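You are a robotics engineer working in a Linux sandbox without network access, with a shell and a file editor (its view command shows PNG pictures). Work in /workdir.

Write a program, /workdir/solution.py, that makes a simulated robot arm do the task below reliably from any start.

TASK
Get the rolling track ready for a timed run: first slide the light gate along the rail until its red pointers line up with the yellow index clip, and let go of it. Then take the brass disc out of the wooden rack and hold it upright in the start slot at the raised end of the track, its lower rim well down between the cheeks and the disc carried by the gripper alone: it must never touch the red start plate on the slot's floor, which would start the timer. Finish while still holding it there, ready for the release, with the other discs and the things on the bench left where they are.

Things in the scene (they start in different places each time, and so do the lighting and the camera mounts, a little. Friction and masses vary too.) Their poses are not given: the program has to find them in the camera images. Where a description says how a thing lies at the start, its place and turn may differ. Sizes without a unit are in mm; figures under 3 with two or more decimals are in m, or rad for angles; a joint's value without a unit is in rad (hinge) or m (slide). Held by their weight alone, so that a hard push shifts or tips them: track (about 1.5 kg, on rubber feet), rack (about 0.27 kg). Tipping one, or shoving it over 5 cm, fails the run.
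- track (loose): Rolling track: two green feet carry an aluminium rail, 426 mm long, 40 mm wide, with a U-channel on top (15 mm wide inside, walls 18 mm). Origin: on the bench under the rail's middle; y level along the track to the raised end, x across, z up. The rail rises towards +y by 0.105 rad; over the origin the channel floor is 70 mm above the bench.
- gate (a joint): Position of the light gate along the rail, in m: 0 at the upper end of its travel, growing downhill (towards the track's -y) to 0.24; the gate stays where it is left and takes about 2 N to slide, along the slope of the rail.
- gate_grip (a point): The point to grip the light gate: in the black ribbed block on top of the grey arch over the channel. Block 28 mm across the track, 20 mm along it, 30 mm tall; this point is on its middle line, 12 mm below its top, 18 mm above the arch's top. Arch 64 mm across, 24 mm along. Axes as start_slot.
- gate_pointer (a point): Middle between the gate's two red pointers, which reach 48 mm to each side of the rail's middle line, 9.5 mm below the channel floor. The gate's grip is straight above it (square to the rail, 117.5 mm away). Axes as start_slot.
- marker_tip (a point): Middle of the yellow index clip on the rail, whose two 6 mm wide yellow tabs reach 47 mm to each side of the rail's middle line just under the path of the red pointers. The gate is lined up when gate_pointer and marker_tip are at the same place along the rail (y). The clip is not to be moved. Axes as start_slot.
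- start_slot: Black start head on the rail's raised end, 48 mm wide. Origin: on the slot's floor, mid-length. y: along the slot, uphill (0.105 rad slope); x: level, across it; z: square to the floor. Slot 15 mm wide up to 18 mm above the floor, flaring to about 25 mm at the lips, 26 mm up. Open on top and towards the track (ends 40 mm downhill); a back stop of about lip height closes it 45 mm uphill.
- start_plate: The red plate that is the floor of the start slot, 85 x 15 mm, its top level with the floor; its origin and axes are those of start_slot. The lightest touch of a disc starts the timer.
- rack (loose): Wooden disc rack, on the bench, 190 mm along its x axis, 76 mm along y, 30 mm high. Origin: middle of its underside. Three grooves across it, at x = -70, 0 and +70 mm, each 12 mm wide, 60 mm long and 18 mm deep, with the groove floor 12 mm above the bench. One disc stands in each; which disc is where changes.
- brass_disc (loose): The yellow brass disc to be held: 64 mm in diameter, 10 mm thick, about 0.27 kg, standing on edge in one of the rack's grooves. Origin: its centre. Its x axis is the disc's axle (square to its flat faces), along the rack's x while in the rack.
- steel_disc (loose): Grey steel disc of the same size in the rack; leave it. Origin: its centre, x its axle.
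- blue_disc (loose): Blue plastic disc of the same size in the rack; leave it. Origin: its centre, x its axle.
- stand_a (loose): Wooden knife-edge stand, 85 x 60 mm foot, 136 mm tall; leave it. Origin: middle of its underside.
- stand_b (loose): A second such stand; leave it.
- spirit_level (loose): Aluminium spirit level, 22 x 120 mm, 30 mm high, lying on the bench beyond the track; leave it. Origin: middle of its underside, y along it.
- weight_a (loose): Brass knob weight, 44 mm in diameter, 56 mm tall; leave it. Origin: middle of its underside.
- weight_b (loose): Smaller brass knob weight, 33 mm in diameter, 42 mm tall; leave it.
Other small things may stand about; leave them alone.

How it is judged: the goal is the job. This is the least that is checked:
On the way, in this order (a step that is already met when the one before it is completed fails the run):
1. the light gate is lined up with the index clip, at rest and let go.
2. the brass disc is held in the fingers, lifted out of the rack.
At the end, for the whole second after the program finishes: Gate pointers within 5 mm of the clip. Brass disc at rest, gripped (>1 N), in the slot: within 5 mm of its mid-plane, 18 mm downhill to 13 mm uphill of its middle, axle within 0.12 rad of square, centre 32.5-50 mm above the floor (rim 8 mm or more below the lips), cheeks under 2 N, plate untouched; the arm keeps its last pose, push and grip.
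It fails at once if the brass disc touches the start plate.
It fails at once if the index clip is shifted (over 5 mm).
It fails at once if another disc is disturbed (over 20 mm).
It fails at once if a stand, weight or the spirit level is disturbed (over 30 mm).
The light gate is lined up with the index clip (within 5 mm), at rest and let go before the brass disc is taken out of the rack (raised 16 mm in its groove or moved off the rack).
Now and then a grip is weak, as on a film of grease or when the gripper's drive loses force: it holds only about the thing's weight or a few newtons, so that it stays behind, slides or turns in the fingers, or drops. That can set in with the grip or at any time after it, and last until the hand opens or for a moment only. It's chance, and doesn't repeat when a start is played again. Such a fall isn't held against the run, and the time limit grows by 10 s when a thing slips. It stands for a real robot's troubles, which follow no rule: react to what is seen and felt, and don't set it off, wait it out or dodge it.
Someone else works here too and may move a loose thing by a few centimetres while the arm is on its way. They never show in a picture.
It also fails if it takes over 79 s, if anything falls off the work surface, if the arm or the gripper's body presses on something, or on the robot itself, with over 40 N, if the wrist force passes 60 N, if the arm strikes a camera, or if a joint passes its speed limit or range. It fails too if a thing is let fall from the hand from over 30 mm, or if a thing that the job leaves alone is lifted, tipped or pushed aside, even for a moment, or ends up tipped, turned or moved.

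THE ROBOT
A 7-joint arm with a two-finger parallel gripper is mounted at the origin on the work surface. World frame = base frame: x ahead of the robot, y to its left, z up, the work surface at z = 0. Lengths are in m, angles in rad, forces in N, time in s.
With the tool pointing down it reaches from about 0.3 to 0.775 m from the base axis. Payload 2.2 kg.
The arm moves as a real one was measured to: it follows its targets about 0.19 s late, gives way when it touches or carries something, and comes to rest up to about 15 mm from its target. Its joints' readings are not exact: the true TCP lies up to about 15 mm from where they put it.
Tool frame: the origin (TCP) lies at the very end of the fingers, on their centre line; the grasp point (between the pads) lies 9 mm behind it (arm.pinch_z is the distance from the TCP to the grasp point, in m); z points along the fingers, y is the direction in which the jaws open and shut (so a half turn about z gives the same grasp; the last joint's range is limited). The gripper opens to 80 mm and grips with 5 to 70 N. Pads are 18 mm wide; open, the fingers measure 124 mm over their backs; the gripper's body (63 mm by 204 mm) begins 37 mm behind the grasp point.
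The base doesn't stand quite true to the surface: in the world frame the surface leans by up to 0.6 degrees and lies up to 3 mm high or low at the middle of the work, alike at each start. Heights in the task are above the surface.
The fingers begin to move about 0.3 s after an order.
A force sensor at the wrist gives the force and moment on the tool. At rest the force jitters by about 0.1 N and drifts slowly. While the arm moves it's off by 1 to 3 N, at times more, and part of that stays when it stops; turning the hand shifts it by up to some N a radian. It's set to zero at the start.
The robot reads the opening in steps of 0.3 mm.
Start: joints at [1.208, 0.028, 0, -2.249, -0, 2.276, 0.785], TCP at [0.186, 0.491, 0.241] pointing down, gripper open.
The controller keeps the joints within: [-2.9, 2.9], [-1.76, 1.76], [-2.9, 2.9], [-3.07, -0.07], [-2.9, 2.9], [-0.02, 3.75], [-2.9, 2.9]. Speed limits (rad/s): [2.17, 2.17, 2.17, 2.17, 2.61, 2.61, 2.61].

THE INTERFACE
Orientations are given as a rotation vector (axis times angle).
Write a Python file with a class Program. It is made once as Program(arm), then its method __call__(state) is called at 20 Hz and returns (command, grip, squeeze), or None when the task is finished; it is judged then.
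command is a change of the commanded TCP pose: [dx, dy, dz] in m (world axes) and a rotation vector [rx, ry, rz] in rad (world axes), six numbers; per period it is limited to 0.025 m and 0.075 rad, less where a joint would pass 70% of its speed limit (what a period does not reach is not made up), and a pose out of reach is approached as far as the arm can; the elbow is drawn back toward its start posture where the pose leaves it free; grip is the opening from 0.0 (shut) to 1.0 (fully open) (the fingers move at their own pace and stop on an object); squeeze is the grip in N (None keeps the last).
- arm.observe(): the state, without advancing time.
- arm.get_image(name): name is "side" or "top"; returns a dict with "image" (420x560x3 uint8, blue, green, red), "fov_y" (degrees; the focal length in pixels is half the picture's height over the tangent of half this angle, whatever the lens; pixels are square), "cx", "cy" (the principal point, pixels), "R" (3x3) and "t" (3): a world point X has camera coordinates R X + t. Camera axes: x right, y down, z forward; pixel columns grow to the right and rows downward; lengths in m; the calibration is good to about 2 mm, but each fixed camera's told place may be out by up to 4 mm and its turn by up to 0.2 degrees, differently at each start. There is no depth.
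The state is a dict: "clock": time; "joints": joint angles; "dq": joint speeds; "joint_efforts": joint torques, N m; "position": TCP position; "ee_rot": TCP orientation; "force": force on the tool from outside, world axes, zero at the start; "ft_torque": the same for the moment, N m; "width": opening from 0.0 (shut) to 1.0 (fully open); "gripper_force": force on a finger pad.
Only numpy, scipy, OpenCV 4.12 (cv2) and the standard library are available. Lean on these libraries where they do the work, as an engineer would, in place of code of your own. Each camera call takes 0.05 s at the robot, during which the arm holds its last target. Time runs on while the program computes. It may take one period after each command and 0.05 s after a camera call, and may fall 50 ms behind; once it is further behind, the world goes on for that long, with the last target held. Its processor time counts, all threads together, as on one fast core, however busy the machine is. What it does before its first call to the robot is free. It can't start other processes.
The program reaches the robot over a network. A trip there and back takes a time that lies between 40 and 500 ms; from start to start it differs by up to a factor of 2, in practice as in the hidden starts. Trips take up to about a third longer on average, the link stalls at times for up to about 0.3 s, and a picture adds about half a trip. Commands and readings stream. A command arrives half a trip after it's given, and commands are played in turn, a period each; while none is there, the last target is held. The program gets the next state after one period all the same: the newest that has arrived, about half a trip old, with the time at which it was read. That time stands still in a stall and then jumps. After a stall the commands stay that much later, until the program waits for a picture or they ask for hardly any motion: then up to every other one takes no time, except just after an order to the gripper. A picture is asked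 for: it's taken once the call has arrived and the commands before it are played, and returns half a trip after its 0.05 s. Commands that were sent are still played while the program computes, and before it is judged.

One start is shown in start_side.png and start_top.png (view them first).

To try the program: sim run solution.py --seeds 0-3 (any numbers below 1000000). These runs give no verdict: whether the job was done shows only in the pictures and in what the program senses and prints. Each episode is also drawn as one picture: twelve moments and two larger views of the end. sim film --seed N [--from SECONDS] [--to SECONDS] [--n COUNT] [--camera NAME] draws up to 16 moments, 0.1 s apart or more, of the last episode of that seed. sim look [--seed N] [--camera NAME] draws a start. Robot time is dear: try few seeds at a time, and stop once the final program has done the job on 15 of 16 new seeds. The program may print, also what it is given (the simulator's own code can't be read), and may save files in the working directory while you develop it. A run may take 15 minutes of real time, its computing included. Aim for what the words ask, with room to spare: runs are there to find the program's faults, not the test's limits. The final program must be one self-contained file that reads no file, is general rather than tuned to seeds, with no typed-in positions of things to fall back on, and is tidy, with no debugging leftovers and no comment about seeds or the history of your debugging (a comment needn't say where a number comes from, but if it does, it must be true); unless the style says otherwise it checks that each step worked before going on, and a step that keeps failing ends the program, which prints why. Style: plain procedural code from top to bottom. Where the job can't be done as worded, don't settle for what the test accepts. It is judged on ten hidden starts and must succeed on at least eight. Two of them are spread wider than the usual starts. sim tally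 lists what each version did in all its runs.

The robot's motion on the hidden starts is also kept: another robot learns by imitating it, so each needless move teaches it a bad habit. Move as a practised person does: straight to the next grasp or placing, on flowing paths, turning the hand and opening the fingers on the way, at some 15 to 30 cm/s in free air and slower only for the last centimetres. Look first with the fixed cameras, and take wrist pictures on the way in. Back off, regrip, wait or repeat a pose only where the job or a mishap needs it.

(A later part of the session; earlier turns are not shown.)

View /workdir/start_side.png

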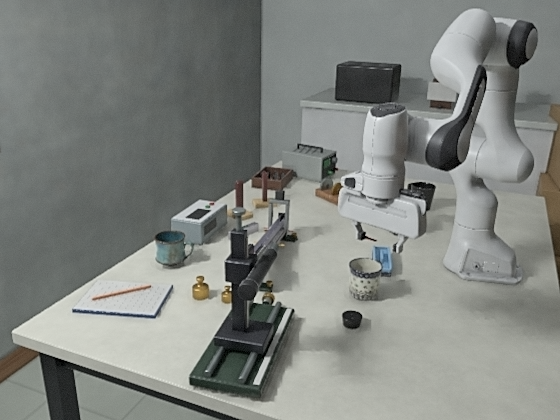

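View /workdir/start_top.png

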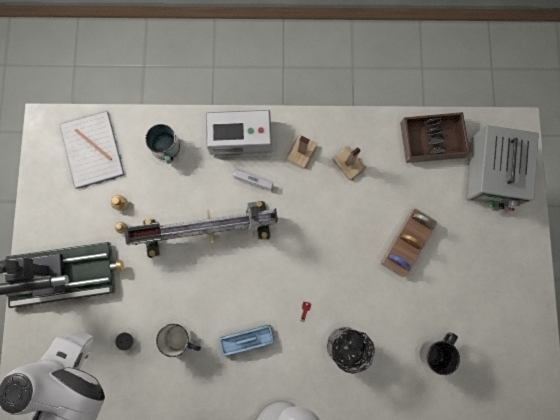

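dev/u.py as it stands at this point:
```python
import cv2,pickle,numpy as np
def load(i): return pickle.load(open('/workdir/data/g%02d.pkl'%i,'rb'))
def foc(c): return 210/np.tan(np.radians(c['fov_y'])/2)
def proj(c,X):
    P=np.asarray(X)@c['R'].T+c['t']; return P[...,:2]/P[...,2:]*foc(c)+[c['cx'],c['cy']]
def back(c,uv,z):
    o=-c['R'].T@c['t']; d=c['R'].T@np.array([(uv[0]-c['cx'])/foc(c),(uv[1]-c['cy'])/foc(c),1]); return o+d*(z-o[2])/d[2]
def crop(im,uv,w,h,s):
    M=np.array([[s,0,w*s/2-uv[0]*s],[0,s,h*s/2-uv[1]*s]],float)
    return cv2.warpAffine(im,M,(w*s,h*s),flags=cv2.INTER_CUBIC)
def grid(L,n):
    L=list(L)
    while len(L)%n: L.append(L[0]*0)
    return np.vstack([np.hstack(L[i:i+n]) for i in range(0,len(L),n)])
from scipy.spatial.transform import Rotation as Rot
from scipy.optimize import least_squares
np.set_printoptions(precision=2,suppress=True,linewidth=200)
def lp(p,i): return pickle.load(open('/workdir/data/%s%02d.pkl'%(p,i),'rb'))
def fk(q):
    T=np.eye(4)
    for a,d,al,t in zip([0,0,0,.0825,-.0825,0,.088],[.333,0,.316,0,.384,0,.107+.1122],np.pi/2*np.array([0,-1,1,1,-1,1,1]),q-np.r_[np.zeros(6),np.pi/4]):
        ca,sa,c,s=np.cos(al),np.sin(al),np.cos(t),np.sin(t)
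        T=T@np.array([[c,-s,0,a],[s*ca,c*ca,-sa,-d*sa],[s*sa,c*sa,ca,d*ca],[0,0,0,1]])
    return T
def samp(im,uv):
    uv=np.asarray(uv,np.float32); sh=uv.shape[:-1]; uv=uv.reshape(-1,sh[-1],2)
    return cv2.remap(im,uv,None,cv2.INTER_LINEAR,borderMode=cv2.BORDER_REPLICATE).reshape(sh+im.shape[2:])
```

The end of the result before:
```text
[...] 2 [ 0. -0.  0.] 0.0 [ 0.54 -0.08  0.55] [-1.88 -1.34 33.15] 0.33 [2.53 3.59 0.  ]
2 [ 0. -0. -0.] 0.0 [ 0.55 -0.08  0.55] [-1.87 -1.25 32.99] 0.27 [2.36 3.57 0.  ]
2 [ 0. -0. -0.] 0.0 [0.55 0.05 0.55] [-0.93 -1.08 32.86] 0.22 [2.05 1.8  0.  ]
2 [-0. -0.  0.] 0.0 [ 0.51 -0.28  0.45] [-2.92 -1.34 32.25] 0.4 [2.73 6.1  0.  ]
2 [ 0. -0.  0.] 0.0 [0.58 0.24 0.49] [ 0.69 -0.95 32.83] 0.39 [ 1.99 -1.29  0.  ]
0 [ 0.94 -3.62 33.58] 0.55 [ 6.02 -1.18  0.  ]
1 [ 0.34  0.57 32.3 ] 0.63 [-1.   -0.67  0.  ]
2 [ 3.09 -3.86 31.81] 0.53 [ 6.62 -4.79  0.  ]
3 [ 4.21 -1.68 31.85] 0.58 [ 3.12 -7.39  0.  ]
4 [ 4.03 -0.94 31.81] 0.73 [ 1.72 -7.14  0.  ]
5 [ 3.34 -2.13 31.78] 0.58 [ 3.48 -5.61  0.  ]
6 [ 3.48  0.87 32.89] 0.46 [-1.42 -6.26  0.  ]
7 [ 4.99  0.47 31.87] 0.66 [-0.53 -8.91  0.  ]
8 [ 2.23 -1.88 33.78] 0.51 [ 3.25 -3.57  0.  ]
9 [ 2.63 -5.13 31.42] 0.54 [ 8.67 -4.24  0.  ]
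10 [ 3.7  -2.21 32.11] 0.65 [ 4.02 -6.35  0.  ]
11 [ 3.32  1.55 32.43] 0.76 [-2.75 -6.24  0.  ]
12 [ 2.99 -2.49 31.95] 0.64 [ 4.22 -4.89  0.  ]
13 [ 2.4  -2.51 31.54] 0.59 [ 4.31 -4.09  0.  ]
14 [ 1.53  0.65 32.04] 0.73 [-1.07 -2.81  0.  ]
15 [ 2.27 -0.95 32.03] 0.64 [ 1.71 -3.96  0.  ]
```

```bash
cd /workdir; cat > dev/geo0.py <<'E'
from u import *
# rough track pose from hand-picked knob pixels -> ortho views for measuring
def ortho(c,pose,z,slope=0,s=3,W=520,H=160):
    y,x=np.meshgrid(-(np.arange(W*s)/s-W/2)*1e-3,-(np.arange(H*s)/s-H/2)*1e-3)
    P=np.stack([x,y*np.cos(slope),z+y*np.sin(slope)],-1)@Rot.from_euler('z',pose[2]).as_matrix().T+[pose[0],pose[1],0]
    return cv2.remap(c['image'],proj(c,P).astype(np.float32),None,cv2.INTER_CUBIC)
if __name__=='__main__':
  k=2160/2016/6
  for i,cen,o,pts in [(0,(215,245),(0,0),[(228,20),(190,198),(857,142),(820,320)]),(1,(205,255),(1008,0),[(1212,148),(1242,326),(1830,23),(1867,198)]),(5,(197,222),(0,739),[(219,810),(199,988),(849,858),(833,1037)]),(6,(220,207),(1008,739),[(1229,834),(1213,1012),(1854,874),(1845,1051)])]:
    c=load(i)['top']; uv=(np.array(pts)-o)*k+cen-[90,33] if 0 else (np.array(pts)-o)*k+np.array(cen)-[90,33]
    K=np.array([back(c,p,.03) for p in uv]); m=K.mean(0); d=K[:2].mean(0)-K[2:].mean(0)
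    pose=[m[0],m[1],np.arctan2(-d[0],d[1])]; print(pose,np.linalg.norm(d),np.linalg.norm(K[0]-K[1]),np.linalg.norm(K[2]-K[3]))
    im=ortho(c,pose,.07,.105)
    for t in range(-250,251,50): cv2.line(im,(780-t*3,0),(780-t*3,15),(0,0,255)); cv2.putText(im,str(t),(770-t*3,30),0,.5,(0,0,255))
    cv2.line(im,(0,240),(1560,240),(0,255,0))
    cv2.imwrite('/tmp/o%d.png'%i,im)
  cv2.imwrite('/tmp/a.png',np.vstack([cv2.imread('/tmp/o%d.png'%i) for i in (0,1,5,6)]))
  C={2:(260,225),11:(280,230),14:(300,235),15:(285,230),1:(290,245),13:(270,235)}
  cv2.imwrite('/tmp/b.png',grid([crop(load(i)['side']['image'],c,115,105,6) for i,c in C.items()],3))
E
python3 dev/geo0.py
```

View /tmp/a.png

View /tmp/b.png

```text
[np.float64(0.5040870809802984), np.float64(0.18360633747748756), np.float64(-0.1965729823021011)] 0.3286169248457789 0.09322816969261995 0.09269746930218746
[np.float64(0.47334191296883465), np.float64(0.22575443740553347), np.float64(0.1819102567336362)] 0.327323071102666 0.0934660487323894 0.09342354164455545
[np.float64(0.5546448949747518), np.float64(0.23928916250736798), np.float64(-0.0893019050922302)] 0.32811644082235764 0.09330568223231892 0.093882041746588
[np.float64(0.5973651997286163), np.float64(0.16705189019663058), np.float64(-0.05013230478976012)] 0.3278968846332446 0.09388516964603899 0.09316037900113411
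```

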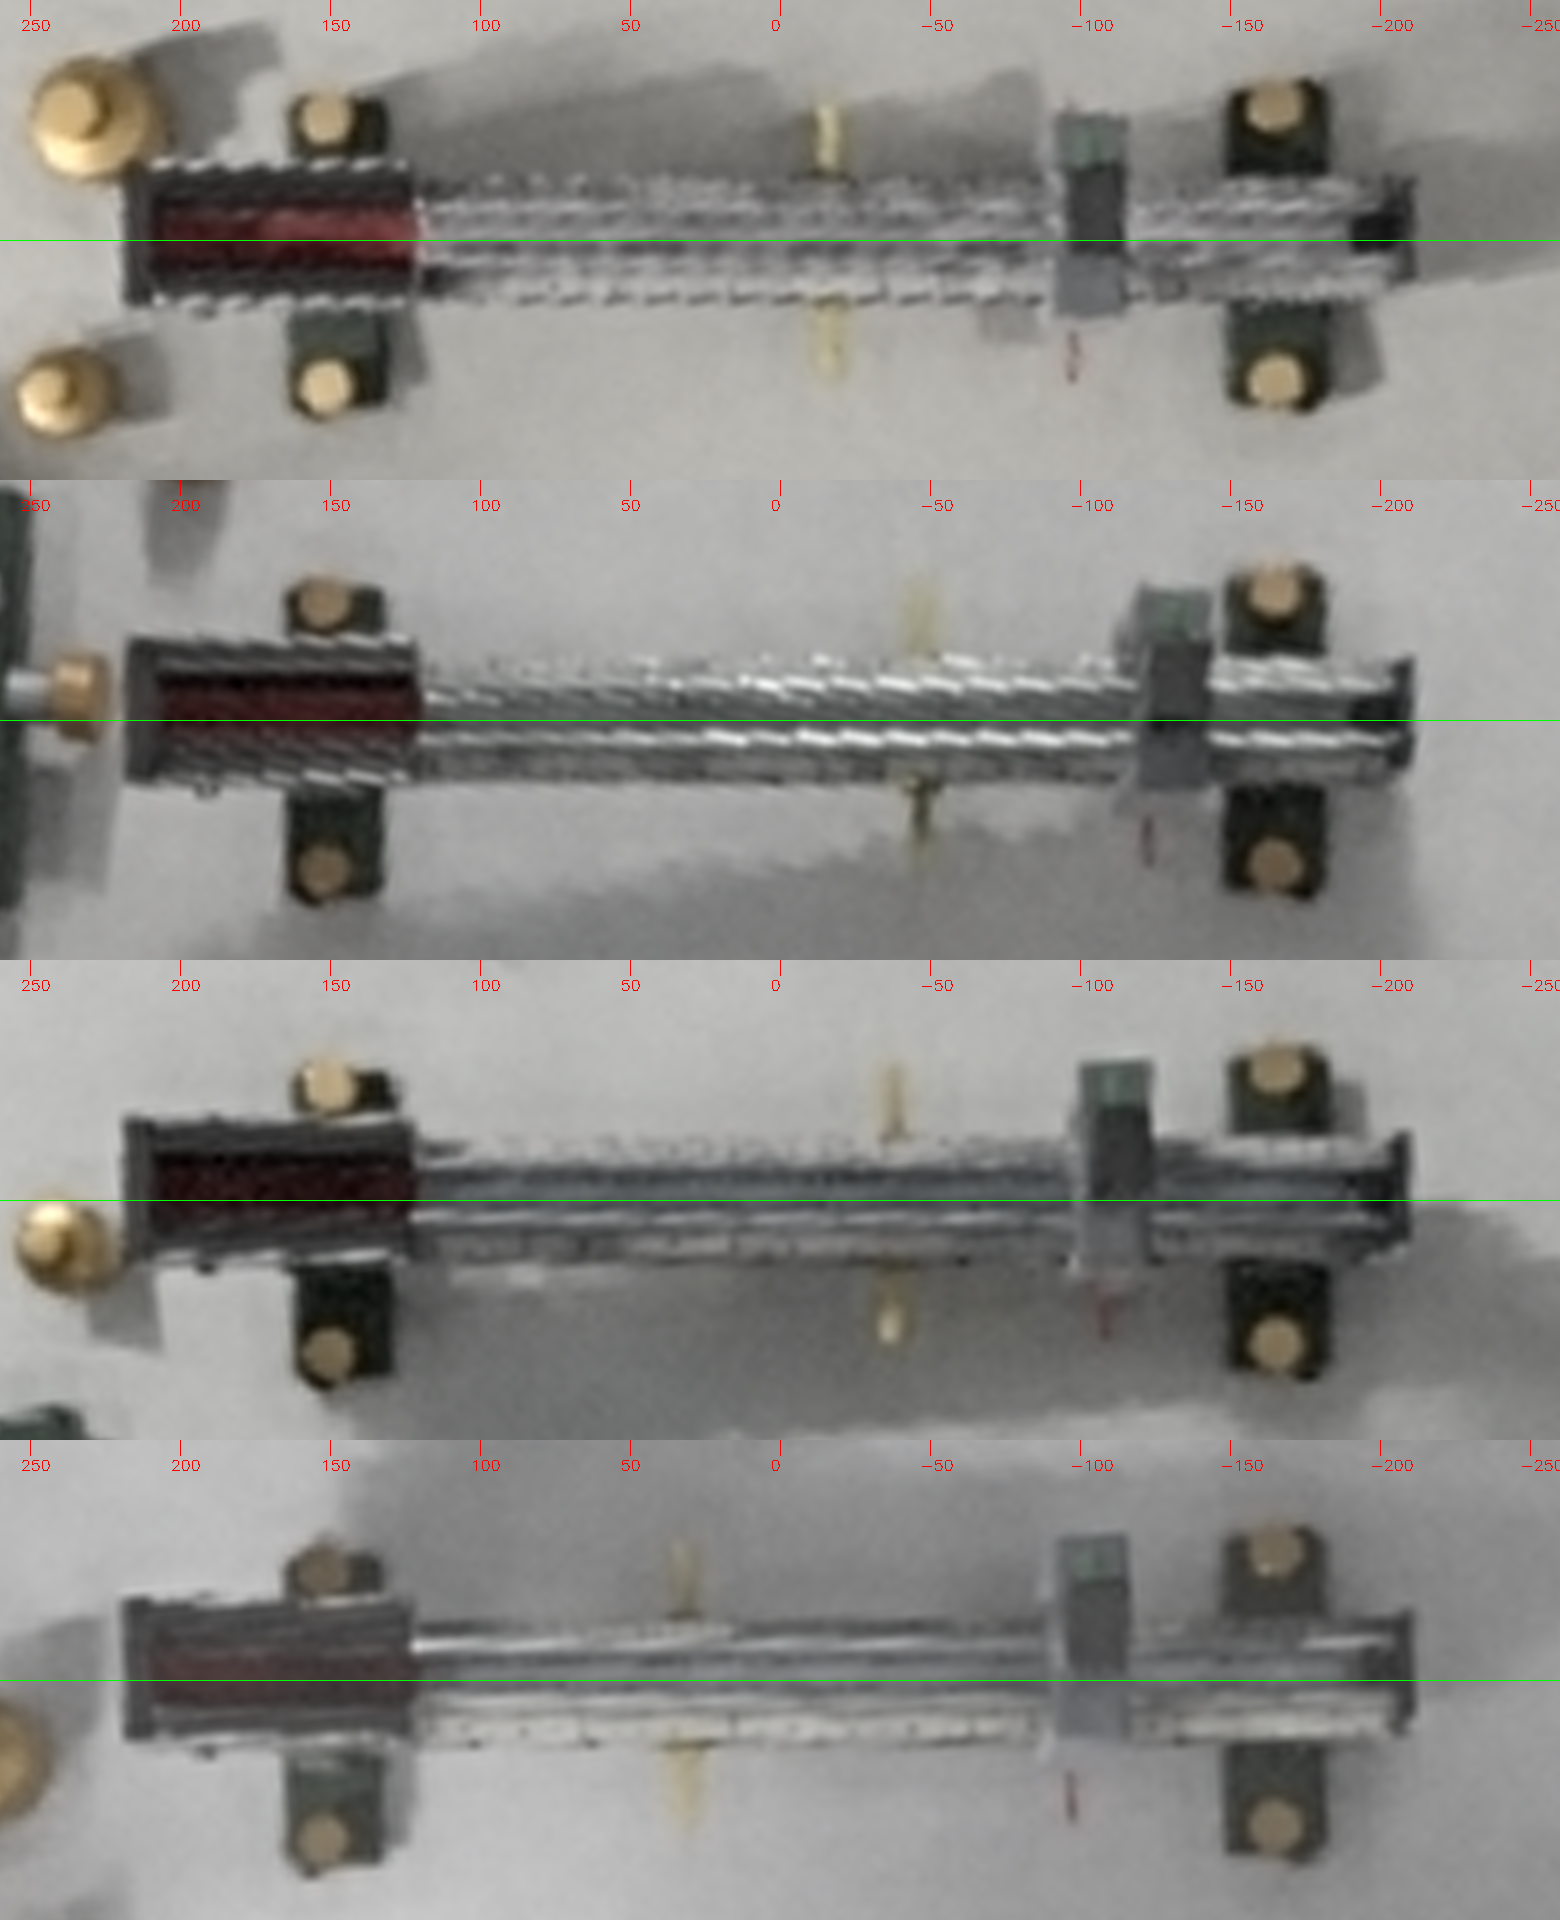

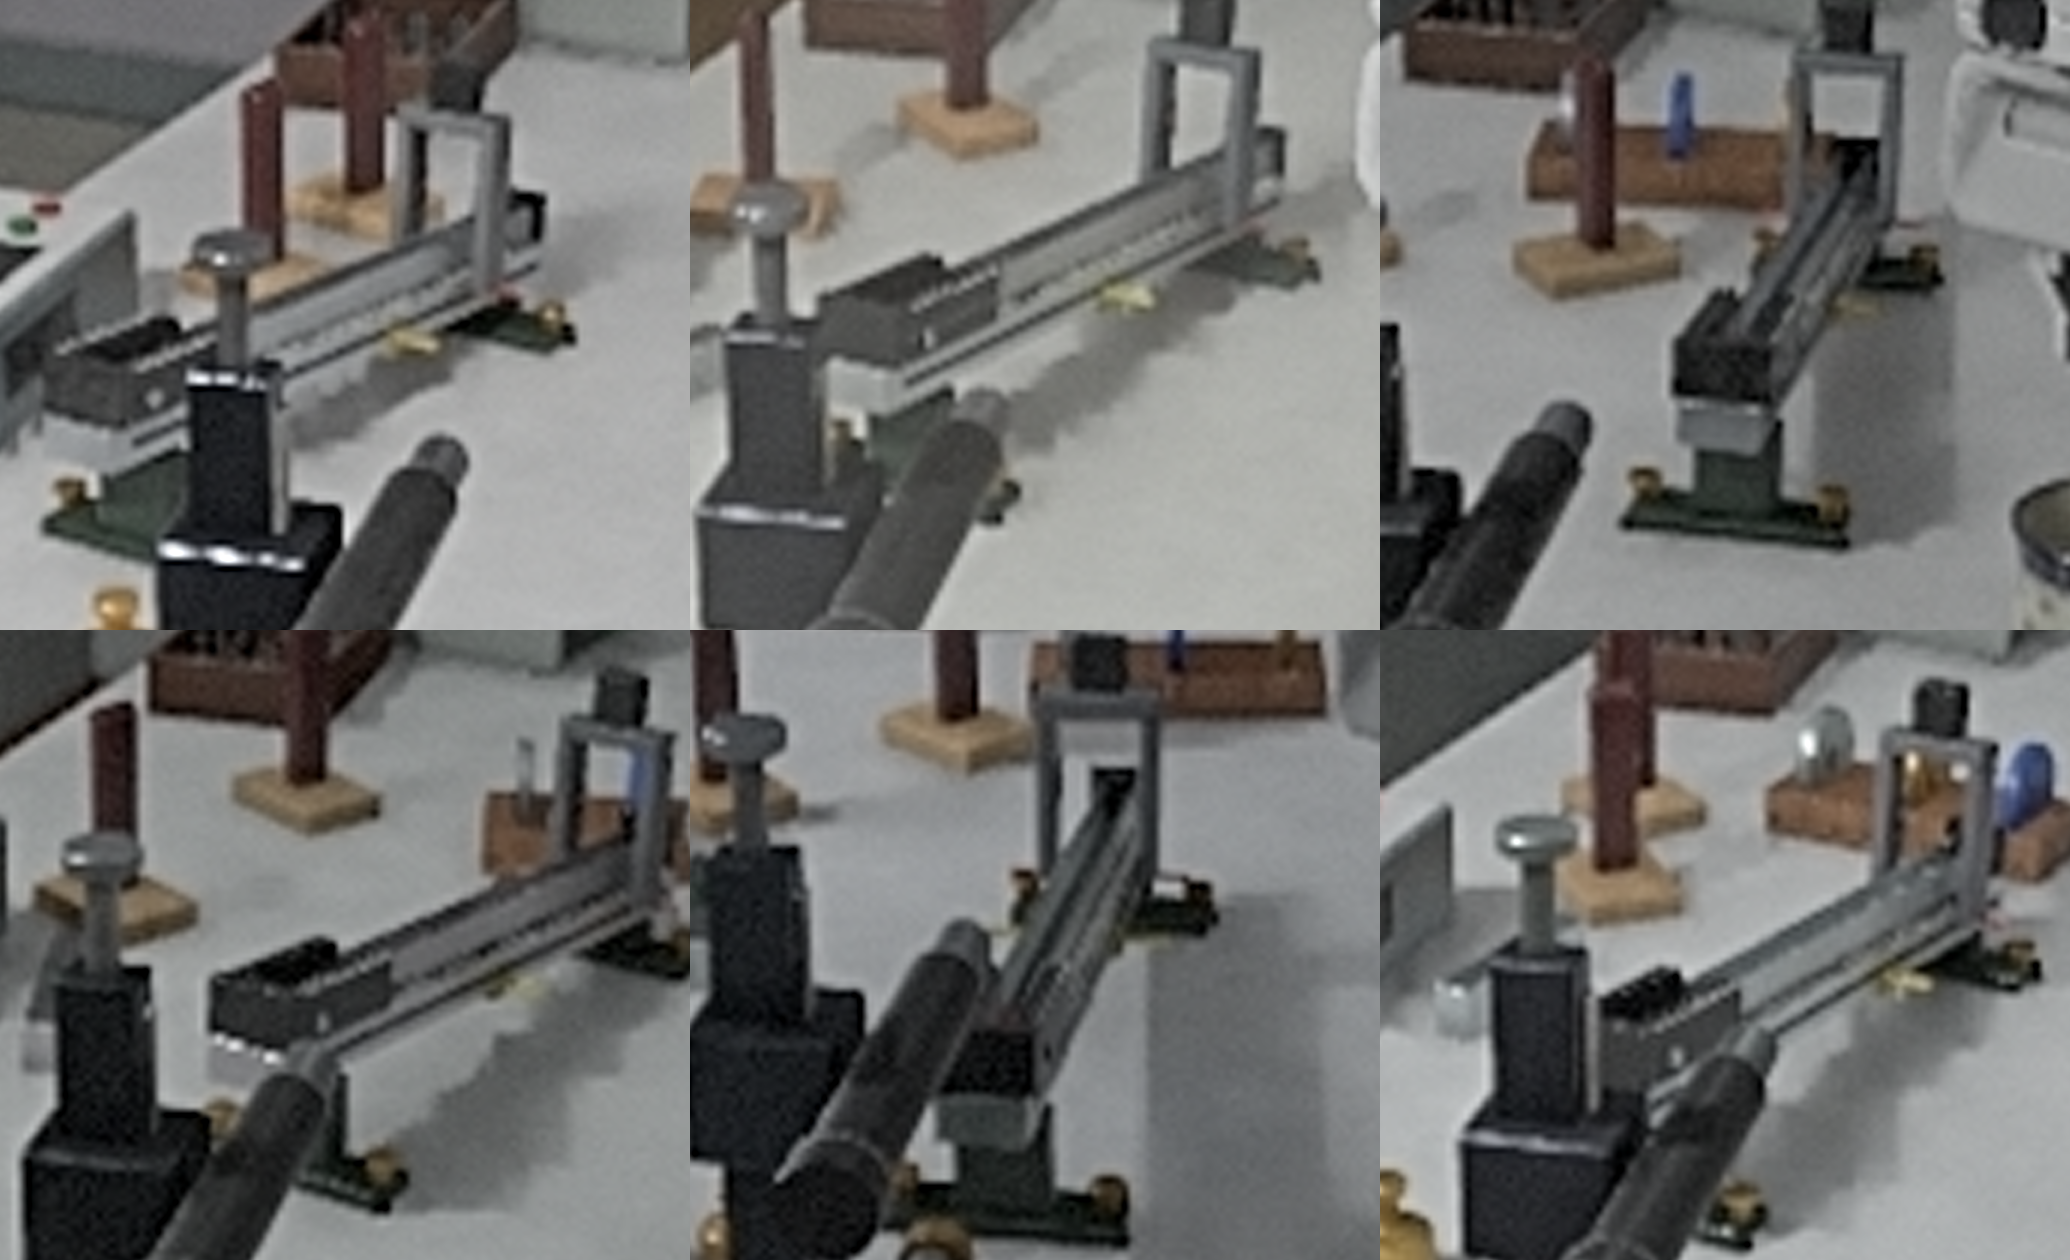

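```bash
cd /workdir; cat > dev/vis.py <<'E'
import cv2, numpy as np
from types import SimpleNamespace
from scipy.spatial.transform import Rotation
cv2.setNumThreads(1)
MM=1e-3; SLOPE=.105; SS=4
BENCH=np.array([0.,0,0])
G=dict(fy=165.,fy2=165.,fx=58.,fw=17.,fh=10.,kx=47.,kr=9.,kz=24.,slot=165.,back=53.,hz=-3.,rz=-22.,e0=-212.,e1=-206.,ez=26.,ex=20.,b1=-192.,bx=8.,leg=24.,az=82.,lz=-20.,tz=-14.,pw=1.2,px=34.,wall=11.,hx=24.,post=20.,lab0=16.,lab1=30.)
PAINT=dict(bench=(165,165,165),foot=(42,50,42),knob=(85,135,170),rail=(150,148,148),channel=(125,120,120),wall=(165,163,163),head=(58,58,58),plate=(42,40,95),stop=(45,45,45),tab=(95,175,190),pointer=(70,65,170),arch=(118,114,112),label=(100,112,92),block=(62,62,62),
  wood=(62,85,125),brass=(55,125,160),steel=(140,138,138),blue=(165,95,80))
NAMES=list(PAINT)
MIX=np.array([[.2,.5,.3],[0,-2,2],[-1.5,.9,.6]],np.float32)
COLOURS=np.array(list(PAINT.values()),np.float32)@MIX.T
def turn(a): return Rotation.from_euler('z',a).as_matrix()
TILT=Rotation.from_euler('x',SLOPE).as_matrix()
def bench_z(x,y): return BENCH@[1,x-.5,y]
def box(xs,ys,zs): return np.array([(x,y,z) for x in xs for y in ys for z in zs])*MM
RING=np.array([(np.cos(a),np.sin(a)) for a in np.arange(20)*np.pi/10])
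def knob(x,y,r,zs): return np.array([(x+r*c,y+r*s,z) for c,s in RING for z in zs])*MM
DISC=np.array([(x,32*c,32*s) for c,s in RING for x in (-5,5)])*MM
def on_bench(p,pts):
    w=pts@np.array([[np.cos(p[2]),np.sin(p[2]),0],[-np.sin(p[2]),np.cos(p[2]),0],[0,0,1]])+[p[0],p[1],0]
    w[...,2]+=BENCH[0]+BENCH[1]*(w[...,0]-.5)+BENCH[2]*w[...,1]
    return w
def on_rail(p,pts): return on_bench(p,np.asarray(pts)@TILT.T+[0,0,.070])
def track_parts(p):
    g=SimpleNamespace(**G); P=[]
    for y,top in ((g.fy,62),(-g.fy2,28)):
        P+=[('foot',box((-g.fx,g.fx),(y-g.fw,y+g.fw),(2,g.fh))),('foot',box((-g.post,g.post),(y-12,y+12),(g.fh,top)))]
        P+=[('knob',knob(x,y,g.kr,(g.kz-8,g.kz))) for x in (-g.kx,g.kx)]
    P=[(n,on_bench(p,v)) for n,v in P]; Q=[]; s=g.slot
    if len(p)>3:
        a,c=p[3]/MM,p[4]/MM
        Q+=[('tab',box((20,47),(c-3,c+3),(g.tz-2,g.tz+1))),('pointer',box((g.px,48),(a-g.pw,a+g.pw),(-10.5,-8.5))),('arch',box((g.leg,32),(a-12,a+12),(g.lz,90)))]
    Q+=[('stop',box((-g.ex,g.ex),(g.e0,g.e1),(0,g.ez))),('rail',box((-20,20),(g.e1,213),(g.rz,0))),('wall',box((7.5,g.wall),(g.e1,s-40),(0,18))),('channel',box((-7.5,7.5),(g.e1,s-40),(0,))),('stop',box((-g.bx,g.bx),(g.e1,g.b1),(0,18))),('wall',box((-g.wall,-7.5),(g.e1,s-40),(0,18))),
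      ('head',box((-g.hx,g.hx),(s-40,s+g.back),(g.hz,26))),('plate',box((-7.5,7.5),(s-40,s+45),(0,))),('head',box((-g.hx,-7.5),(s-40,s+45),(g.hz,18))),('head',box((-g.hx,g.hx),(s+45,s+g.back),(g.hz,26)))]
    if len(p)>3:
        Q+=[('tab',box((-47,-20),(c-3,c+3),(g.tz-2,g.tz+1))),('pointer',box((-48,-g.px),(a-g.pw,a+g.pw),(-10.5,-8.5))),('arch',box((-32,-g.leg),(a-12,a+12),(g.lz,90))),('arch',box((-32,32),(a-12,a+12),(g.az,90))),('label',box((g.lab0,g.lab1),(a-9,a+9),(90,))),('block',box((-14,14),(a-10,a+10),(90,120)))]
    return P+[(n,on_rail(p,v)) for n,v in Q]
def rack_parts(p,order=()):
    P=[('wood',box((-95,95),(-38,38),(0,30)))]
    for n,x in list(zip(order,(-.07,0,.07)))[::-1]:
        d=DISC+[x,0,.044]; d[:,2]=np.maximum(d[:,2],.030); P.append((n,d))
    return [(n,on_bench(p,v)) for n,v in P]
def make_view(c):
    f=c['image'].shape[0]/2/np.tan(np.radians(c['fov_y'])/2)
    return SimpleNamespace(f=f,c=np.array([c['cx'],c['cy']]),R=c['R'],t=c['t'],image=c['image'].astype(np.float32)@MIX.T,clear=np.ones(c['image'].shape[:2],np.uint8))
def project(v,X):
    P=X@v.R.T+v.t; return P[...,:2]/P[...,2:]*v.f+v.c
def unproject(v,uv,z):
    o=-v.R.T@v.t; d=v.R.T@np.r_[(uv-v.c)/v.f,1]; return o+d*(z-o[2])/d[2]
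def window(v,parts,m):
    uv=project(v,np.vstack([x for _,x in parts])); size=v.image.shape[1::-1]
    lo=np.clip(uv.min(0)-m,0,np.array(size)-2).astype(int); hi=np.clip(uv.max(0)+m+1,lo+2,size).astype(int); return lo,hi
def draw(v,parts,lo,hi):
    L=np.zeros(((hi-lo)*SS)[::-1],np.uint8)
    for n,x in parts:
        uv=((project(v,x)-lo+.5)*SS-.5)*16
        cv2.fillConvexPoly(L,cv2.convexHull(np.round(uv).astype(np.int32)),NAMES.index(n),cv2.LINE_8,4)
    return L
def shrink(a): return cv2.resize(a,None,fx=1/SS,fy=1/SS,interpolation=cv2.INTER_AREA)
def bandpass(a,s=.8): return cv2.GaussianBlur(a,(0,0),s)-cv2.GaussianBlur(a,(0,0),3*s)
def colourise(L,C):
    lut=np.zeros((256,1,3),np.float32); lut[:len(C),0]=C
    return shrink(cv2.LUT(cv2.merge([L,L,L]),lut))
def refine(v,model,p,steps,iters=5,dbg=False):
    p=np.array(p,float); lo,hi=window(v,model(p),9); sl=np.s_[lo[1]:hi[1],lo[0]:hi[0]]
    seen=bandpass(v.image[sl]); free=np.flatnonzero(steps); w=1.
    for it in range(iters):
        L=draw(v,model(p),lo,hi); ids=np.flatnonzero(np.bincount(L.ravel()))[1:]
        use=(cv2.dilate(L,np.ones((4*SS,4*SS)))[::SS,::SS]>0)&(v.clear[sl]>0)
        A=np.stack([bandpass(shrink((L==i).astype(np.float32)))[use] for i in ids],1); y=seen[use]
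        prior=COLOURS[ids]-COLOURS[0]; lam=.3
        C=np.zeros_like(COLOURS); C[ids]=np.linalg.solve(A.T@A+lam*np.eye(len(ids)),A.T@y+lam*prior)
        r=y-A@C[ids]; w=(1/np.sqrt(1+(r/8)**2)).ravel()
        f=lambda q:bandpass(colourise(draw(v,model(q),lo,hi),C))[use].ravel()
        E=np.diag(steps)[free]
        if not len(free): break
        J=np.stack([(f(p+e)-f(p-e))/2 for e in E],1)*w[:,None]
        d=np.linalg.solve(J.T@J+30*np.eye(len(free)),J.T@(r.ravel()*w))*1.2; p+=np.clip(d,-3,3)@E
        if abs(d).max()<.15: break
    m=(A@prior).ravel(); score=m@y.ravel()/np.linalg.norm(m)/np.linalg.norm(y)
    if dbg: return p,score,r,colourise(draw(v,model(p),lo,hi),C+COLOURS[0]),v.image[sl]
    return p,score
def search(v,model,p,yaws,margin):
    lo,hi=window(v,model(p),margin); sl=np.s_[lo[1]:hi[1],lo[0]:hi[0]]
    half=lambda a:cv2.resize(bandpass(a,1.3),None,fx=.5,fy=.5,interpolation=cv2.INTER_AREA)
    seen=half(v.image[sl])*cv2.resize(v.clear[sl],None,fx=.5,fy=.5)[...,None]; best=(-1,None)
    for yaw in yaws:
        q=np.r_[p[:2],yaw,p[3:]]; parts=model(q); a,b=window(v,parts,5)
        S=cv2.matchTemplate(seen,half(colourise(draw(v,parts,a,b),COLOURS)),cv2.TM_CCORR_NORMED)
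        _,s,_,at=cv2.minMaxLoc(S)
        if s>best[0]:
            X=np.r_[p[:2],.04]; q[:2]=unproject(v,project(v,X)+lo+2*np.array(at)-a,X[2])[:2]; best=s,q
    return best[1],best[0]
def scan(v,model,p,ks,values):
    lo,hi=window(v,model(p),6); seen=bandpass(v.image[lo[1]:hi[1],lo[0]:hi[0]],1.)
    cost=[]
    for x in values:
        q=p.copy(); q[ks]=x; m=bandpass(colourise(draw(v,model(q),lo,hi),COLOURS),1.)
        cost.append(((m*seen).sum((0,1))/np.sqrt((m*m).sum((0,1)))))
    return np.array(cost)
E
cat > dev/t1.py <<'E'
from u import *
import vis,time,itertools
from vis import *
out={};ims=[]
for i in range(16):
    d=load(i); v=make_view(d['top']); t=time.time()
    p,s=search(v,track_parts,np.array([.55,0,0]),np.arange(-.6,.61,.06),600); t1=time.time()
    p,s2=refine(v,track_parts,p,[.001,.001,.005],8); t2=time.time()
    vals=np.arange(-.19,.11,.005); c=scan(v,track_parts,np.r_[p,0,0],[3,4],vals); t3=time.time()
    p=np.r_[p,vals[c[:,0].argmax()],vals[c[:,2].argmax()]]
    p2,s3,r,a,b=refine(v,track_parts,p,[.001,.001,.005,.001,.001],8,True); t4=time.time()
    q,sr=search(v,rack_parts,np.array([.55,0,0]),np.arange(-1.57,1.57,.1),600)
    print(i,p*1e3,(p2-p)*1e3,np.array([s,s2,s3]),np.diff([t,t1,t2,t3,t4]),q,round(sr,2))
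    out[i]=p2
    if i%3==0: ims.append(np.hstack([cv2.resize(np.clip(x@np.linalg.inv(MIX).T,0,255).astype(np.uint8),(1000,330),interpolation=cv2.INTER_CUBIC) for x in (a,b)]))
pickle.dump(out,open('/tmp/tr.pkl','wb')); cv2.imwrite('/tmp/a.png',np.vstack(ims))
E
OMP_NUM_THREADS=1 python3 dev/t1.py
```

View /tmp/a.png

```text
0 [ 504.95  183.4  -195.87 -100.    -15.  ] [ 0.2   0.01 -0.31  1.07 -0.85] [0.54 0.58 0.58] [1.34 0.42 0.5  0.48] [ 0.87 -0.45 -1.47] 0.43
1 [ 475.37  226.19  182.68 -120.    -45.  ] [ 0.09  0.07 -0.32 -2.6  -2.67] [0.49 0.58 0.57] [1.3  0.23 0.52 0.73] [ 0.57 -0.28  0.33] 0.6
2 [ 646.12  115.98 -161.85 -125.    -35.  ] [-0.22  0.04 -0.56 -0.32 -3.48] [0.55 0.56 0.56] [1.36 0.43 0.46 0.55] [ 0.42 -0.25 -0.27] 0.47
3 [ 556.92   35.16   34.91 -160.   -160.  ] [0.1  0.28 1.7  2.27 1.  ] [0.5  0.45 0.46] [1.18 0.4  0.43 0.69] [ 0.46 -0.33 -0.47] 0.44
4 [ 536.96   78.8  -170.33 -135.     40.  ] [ 0.04  0.34  1.03  0.6  -1.78] [0.61 0.49 0.5 ] [1.31 0.36 0.49 0.55] [ 0.49 -0.28 -0.37] 0.43
5 [ 557.21  239.09  -88.13 -110.    -35.  ] [-0.03  0.23 -1.59  1.24 -2.39] [0.45 0.54 0.54] [1.18 0.38 0.46 0.39] [ 0.57 -0.36  0.23] 0.51
6 [ 597.84  166.5   -45.87 -100.     35.  ] [ 0.03  0.09  0.93  3.07 -3.07] [0.56 0.52 0.52] [1.35 0.38 0.42 0.59] [ 0.61 -0.33 -0.37] 0.51
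7 [ 532.04  253.71 -105.78 -100.    -10.  ] [ 0.04  0.11  0.05  0.03 -0.59] [0.47 0.54 0.55] [1.36 0.52 0.49 0.32] [ 0.81 -0.46 -1.47] 0.49
8 [ 549.45  196.    114.79 -100.     15.  ] [-0.05  0.03 -0.32  0.58 -1.7 ] [0.52 0.56 0.56] [1.25 0.16 0.5  0.65] [ 0.48 -0.34 -0.07] 0.49
9 [ 659.35  135.15  114.36 -150.   -140.  ] [-0.19  0.43 -2.05  0.59 -1.4 ] [0.44 0.44 0.48] [1.25 0.29 0.47 0.52] [ 0.56 -0.35 -0.17] 0.4
10 [ 541.11  173.   -143.74 -150.     20.  ] [-0.01  0.11  0.45 -0.59  0.47] [0.47 0.5  0.51] [1.19 0.3  0.53 0.32] [ 0.55 -0.44 -0.07] 0.44
11 [ 529.06   62.57 -184.04 -125.      5.  ] [-0.09 -0.15 -0.56 -0.94 -1.73] [0.64 0.53 0.52] [1.15 0.18 0.38 0.54] [ 0.38 -0.4  -0.17] 0.43
12 [ 460.94  254.98 -130.83 -155.    -40.  ] [ 0.15  0.03 -0.63 -0.15 -1.63] [0.4  0.49 0.52] [1.18 0.43 0.48 0.55] [ 0.52 -0.24 -0.17] 0.47
13 [ 531.77  146.05  -99.86 -145.   -160.  ] [ 0.78  0.18  3.38 -1.06  1.86] [0.53 0.48 0.52] [1.18 0.4  0.41 0.74] [ 0.87 -0.45 -1.47] 0.47
14 [ 471.68   36.37  141.56 -155.     -5.  ] [0.92 0.33 5.05 3.33 0.68] [0.53 0.52 0.57] [1.34 0.46 0.48 0.85] [ 0.64 -0.23  0.23] 0.44
15 [ 496.15   79.51 -182.06 -155.      5.  ] [ 0.49  0.28  2.34  1.2  -0.9 ] [0.63 0.51 0.54] [1.12 0.22 0.46 0.59] [ 0.5  -0.23  0.33] 0.52
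```

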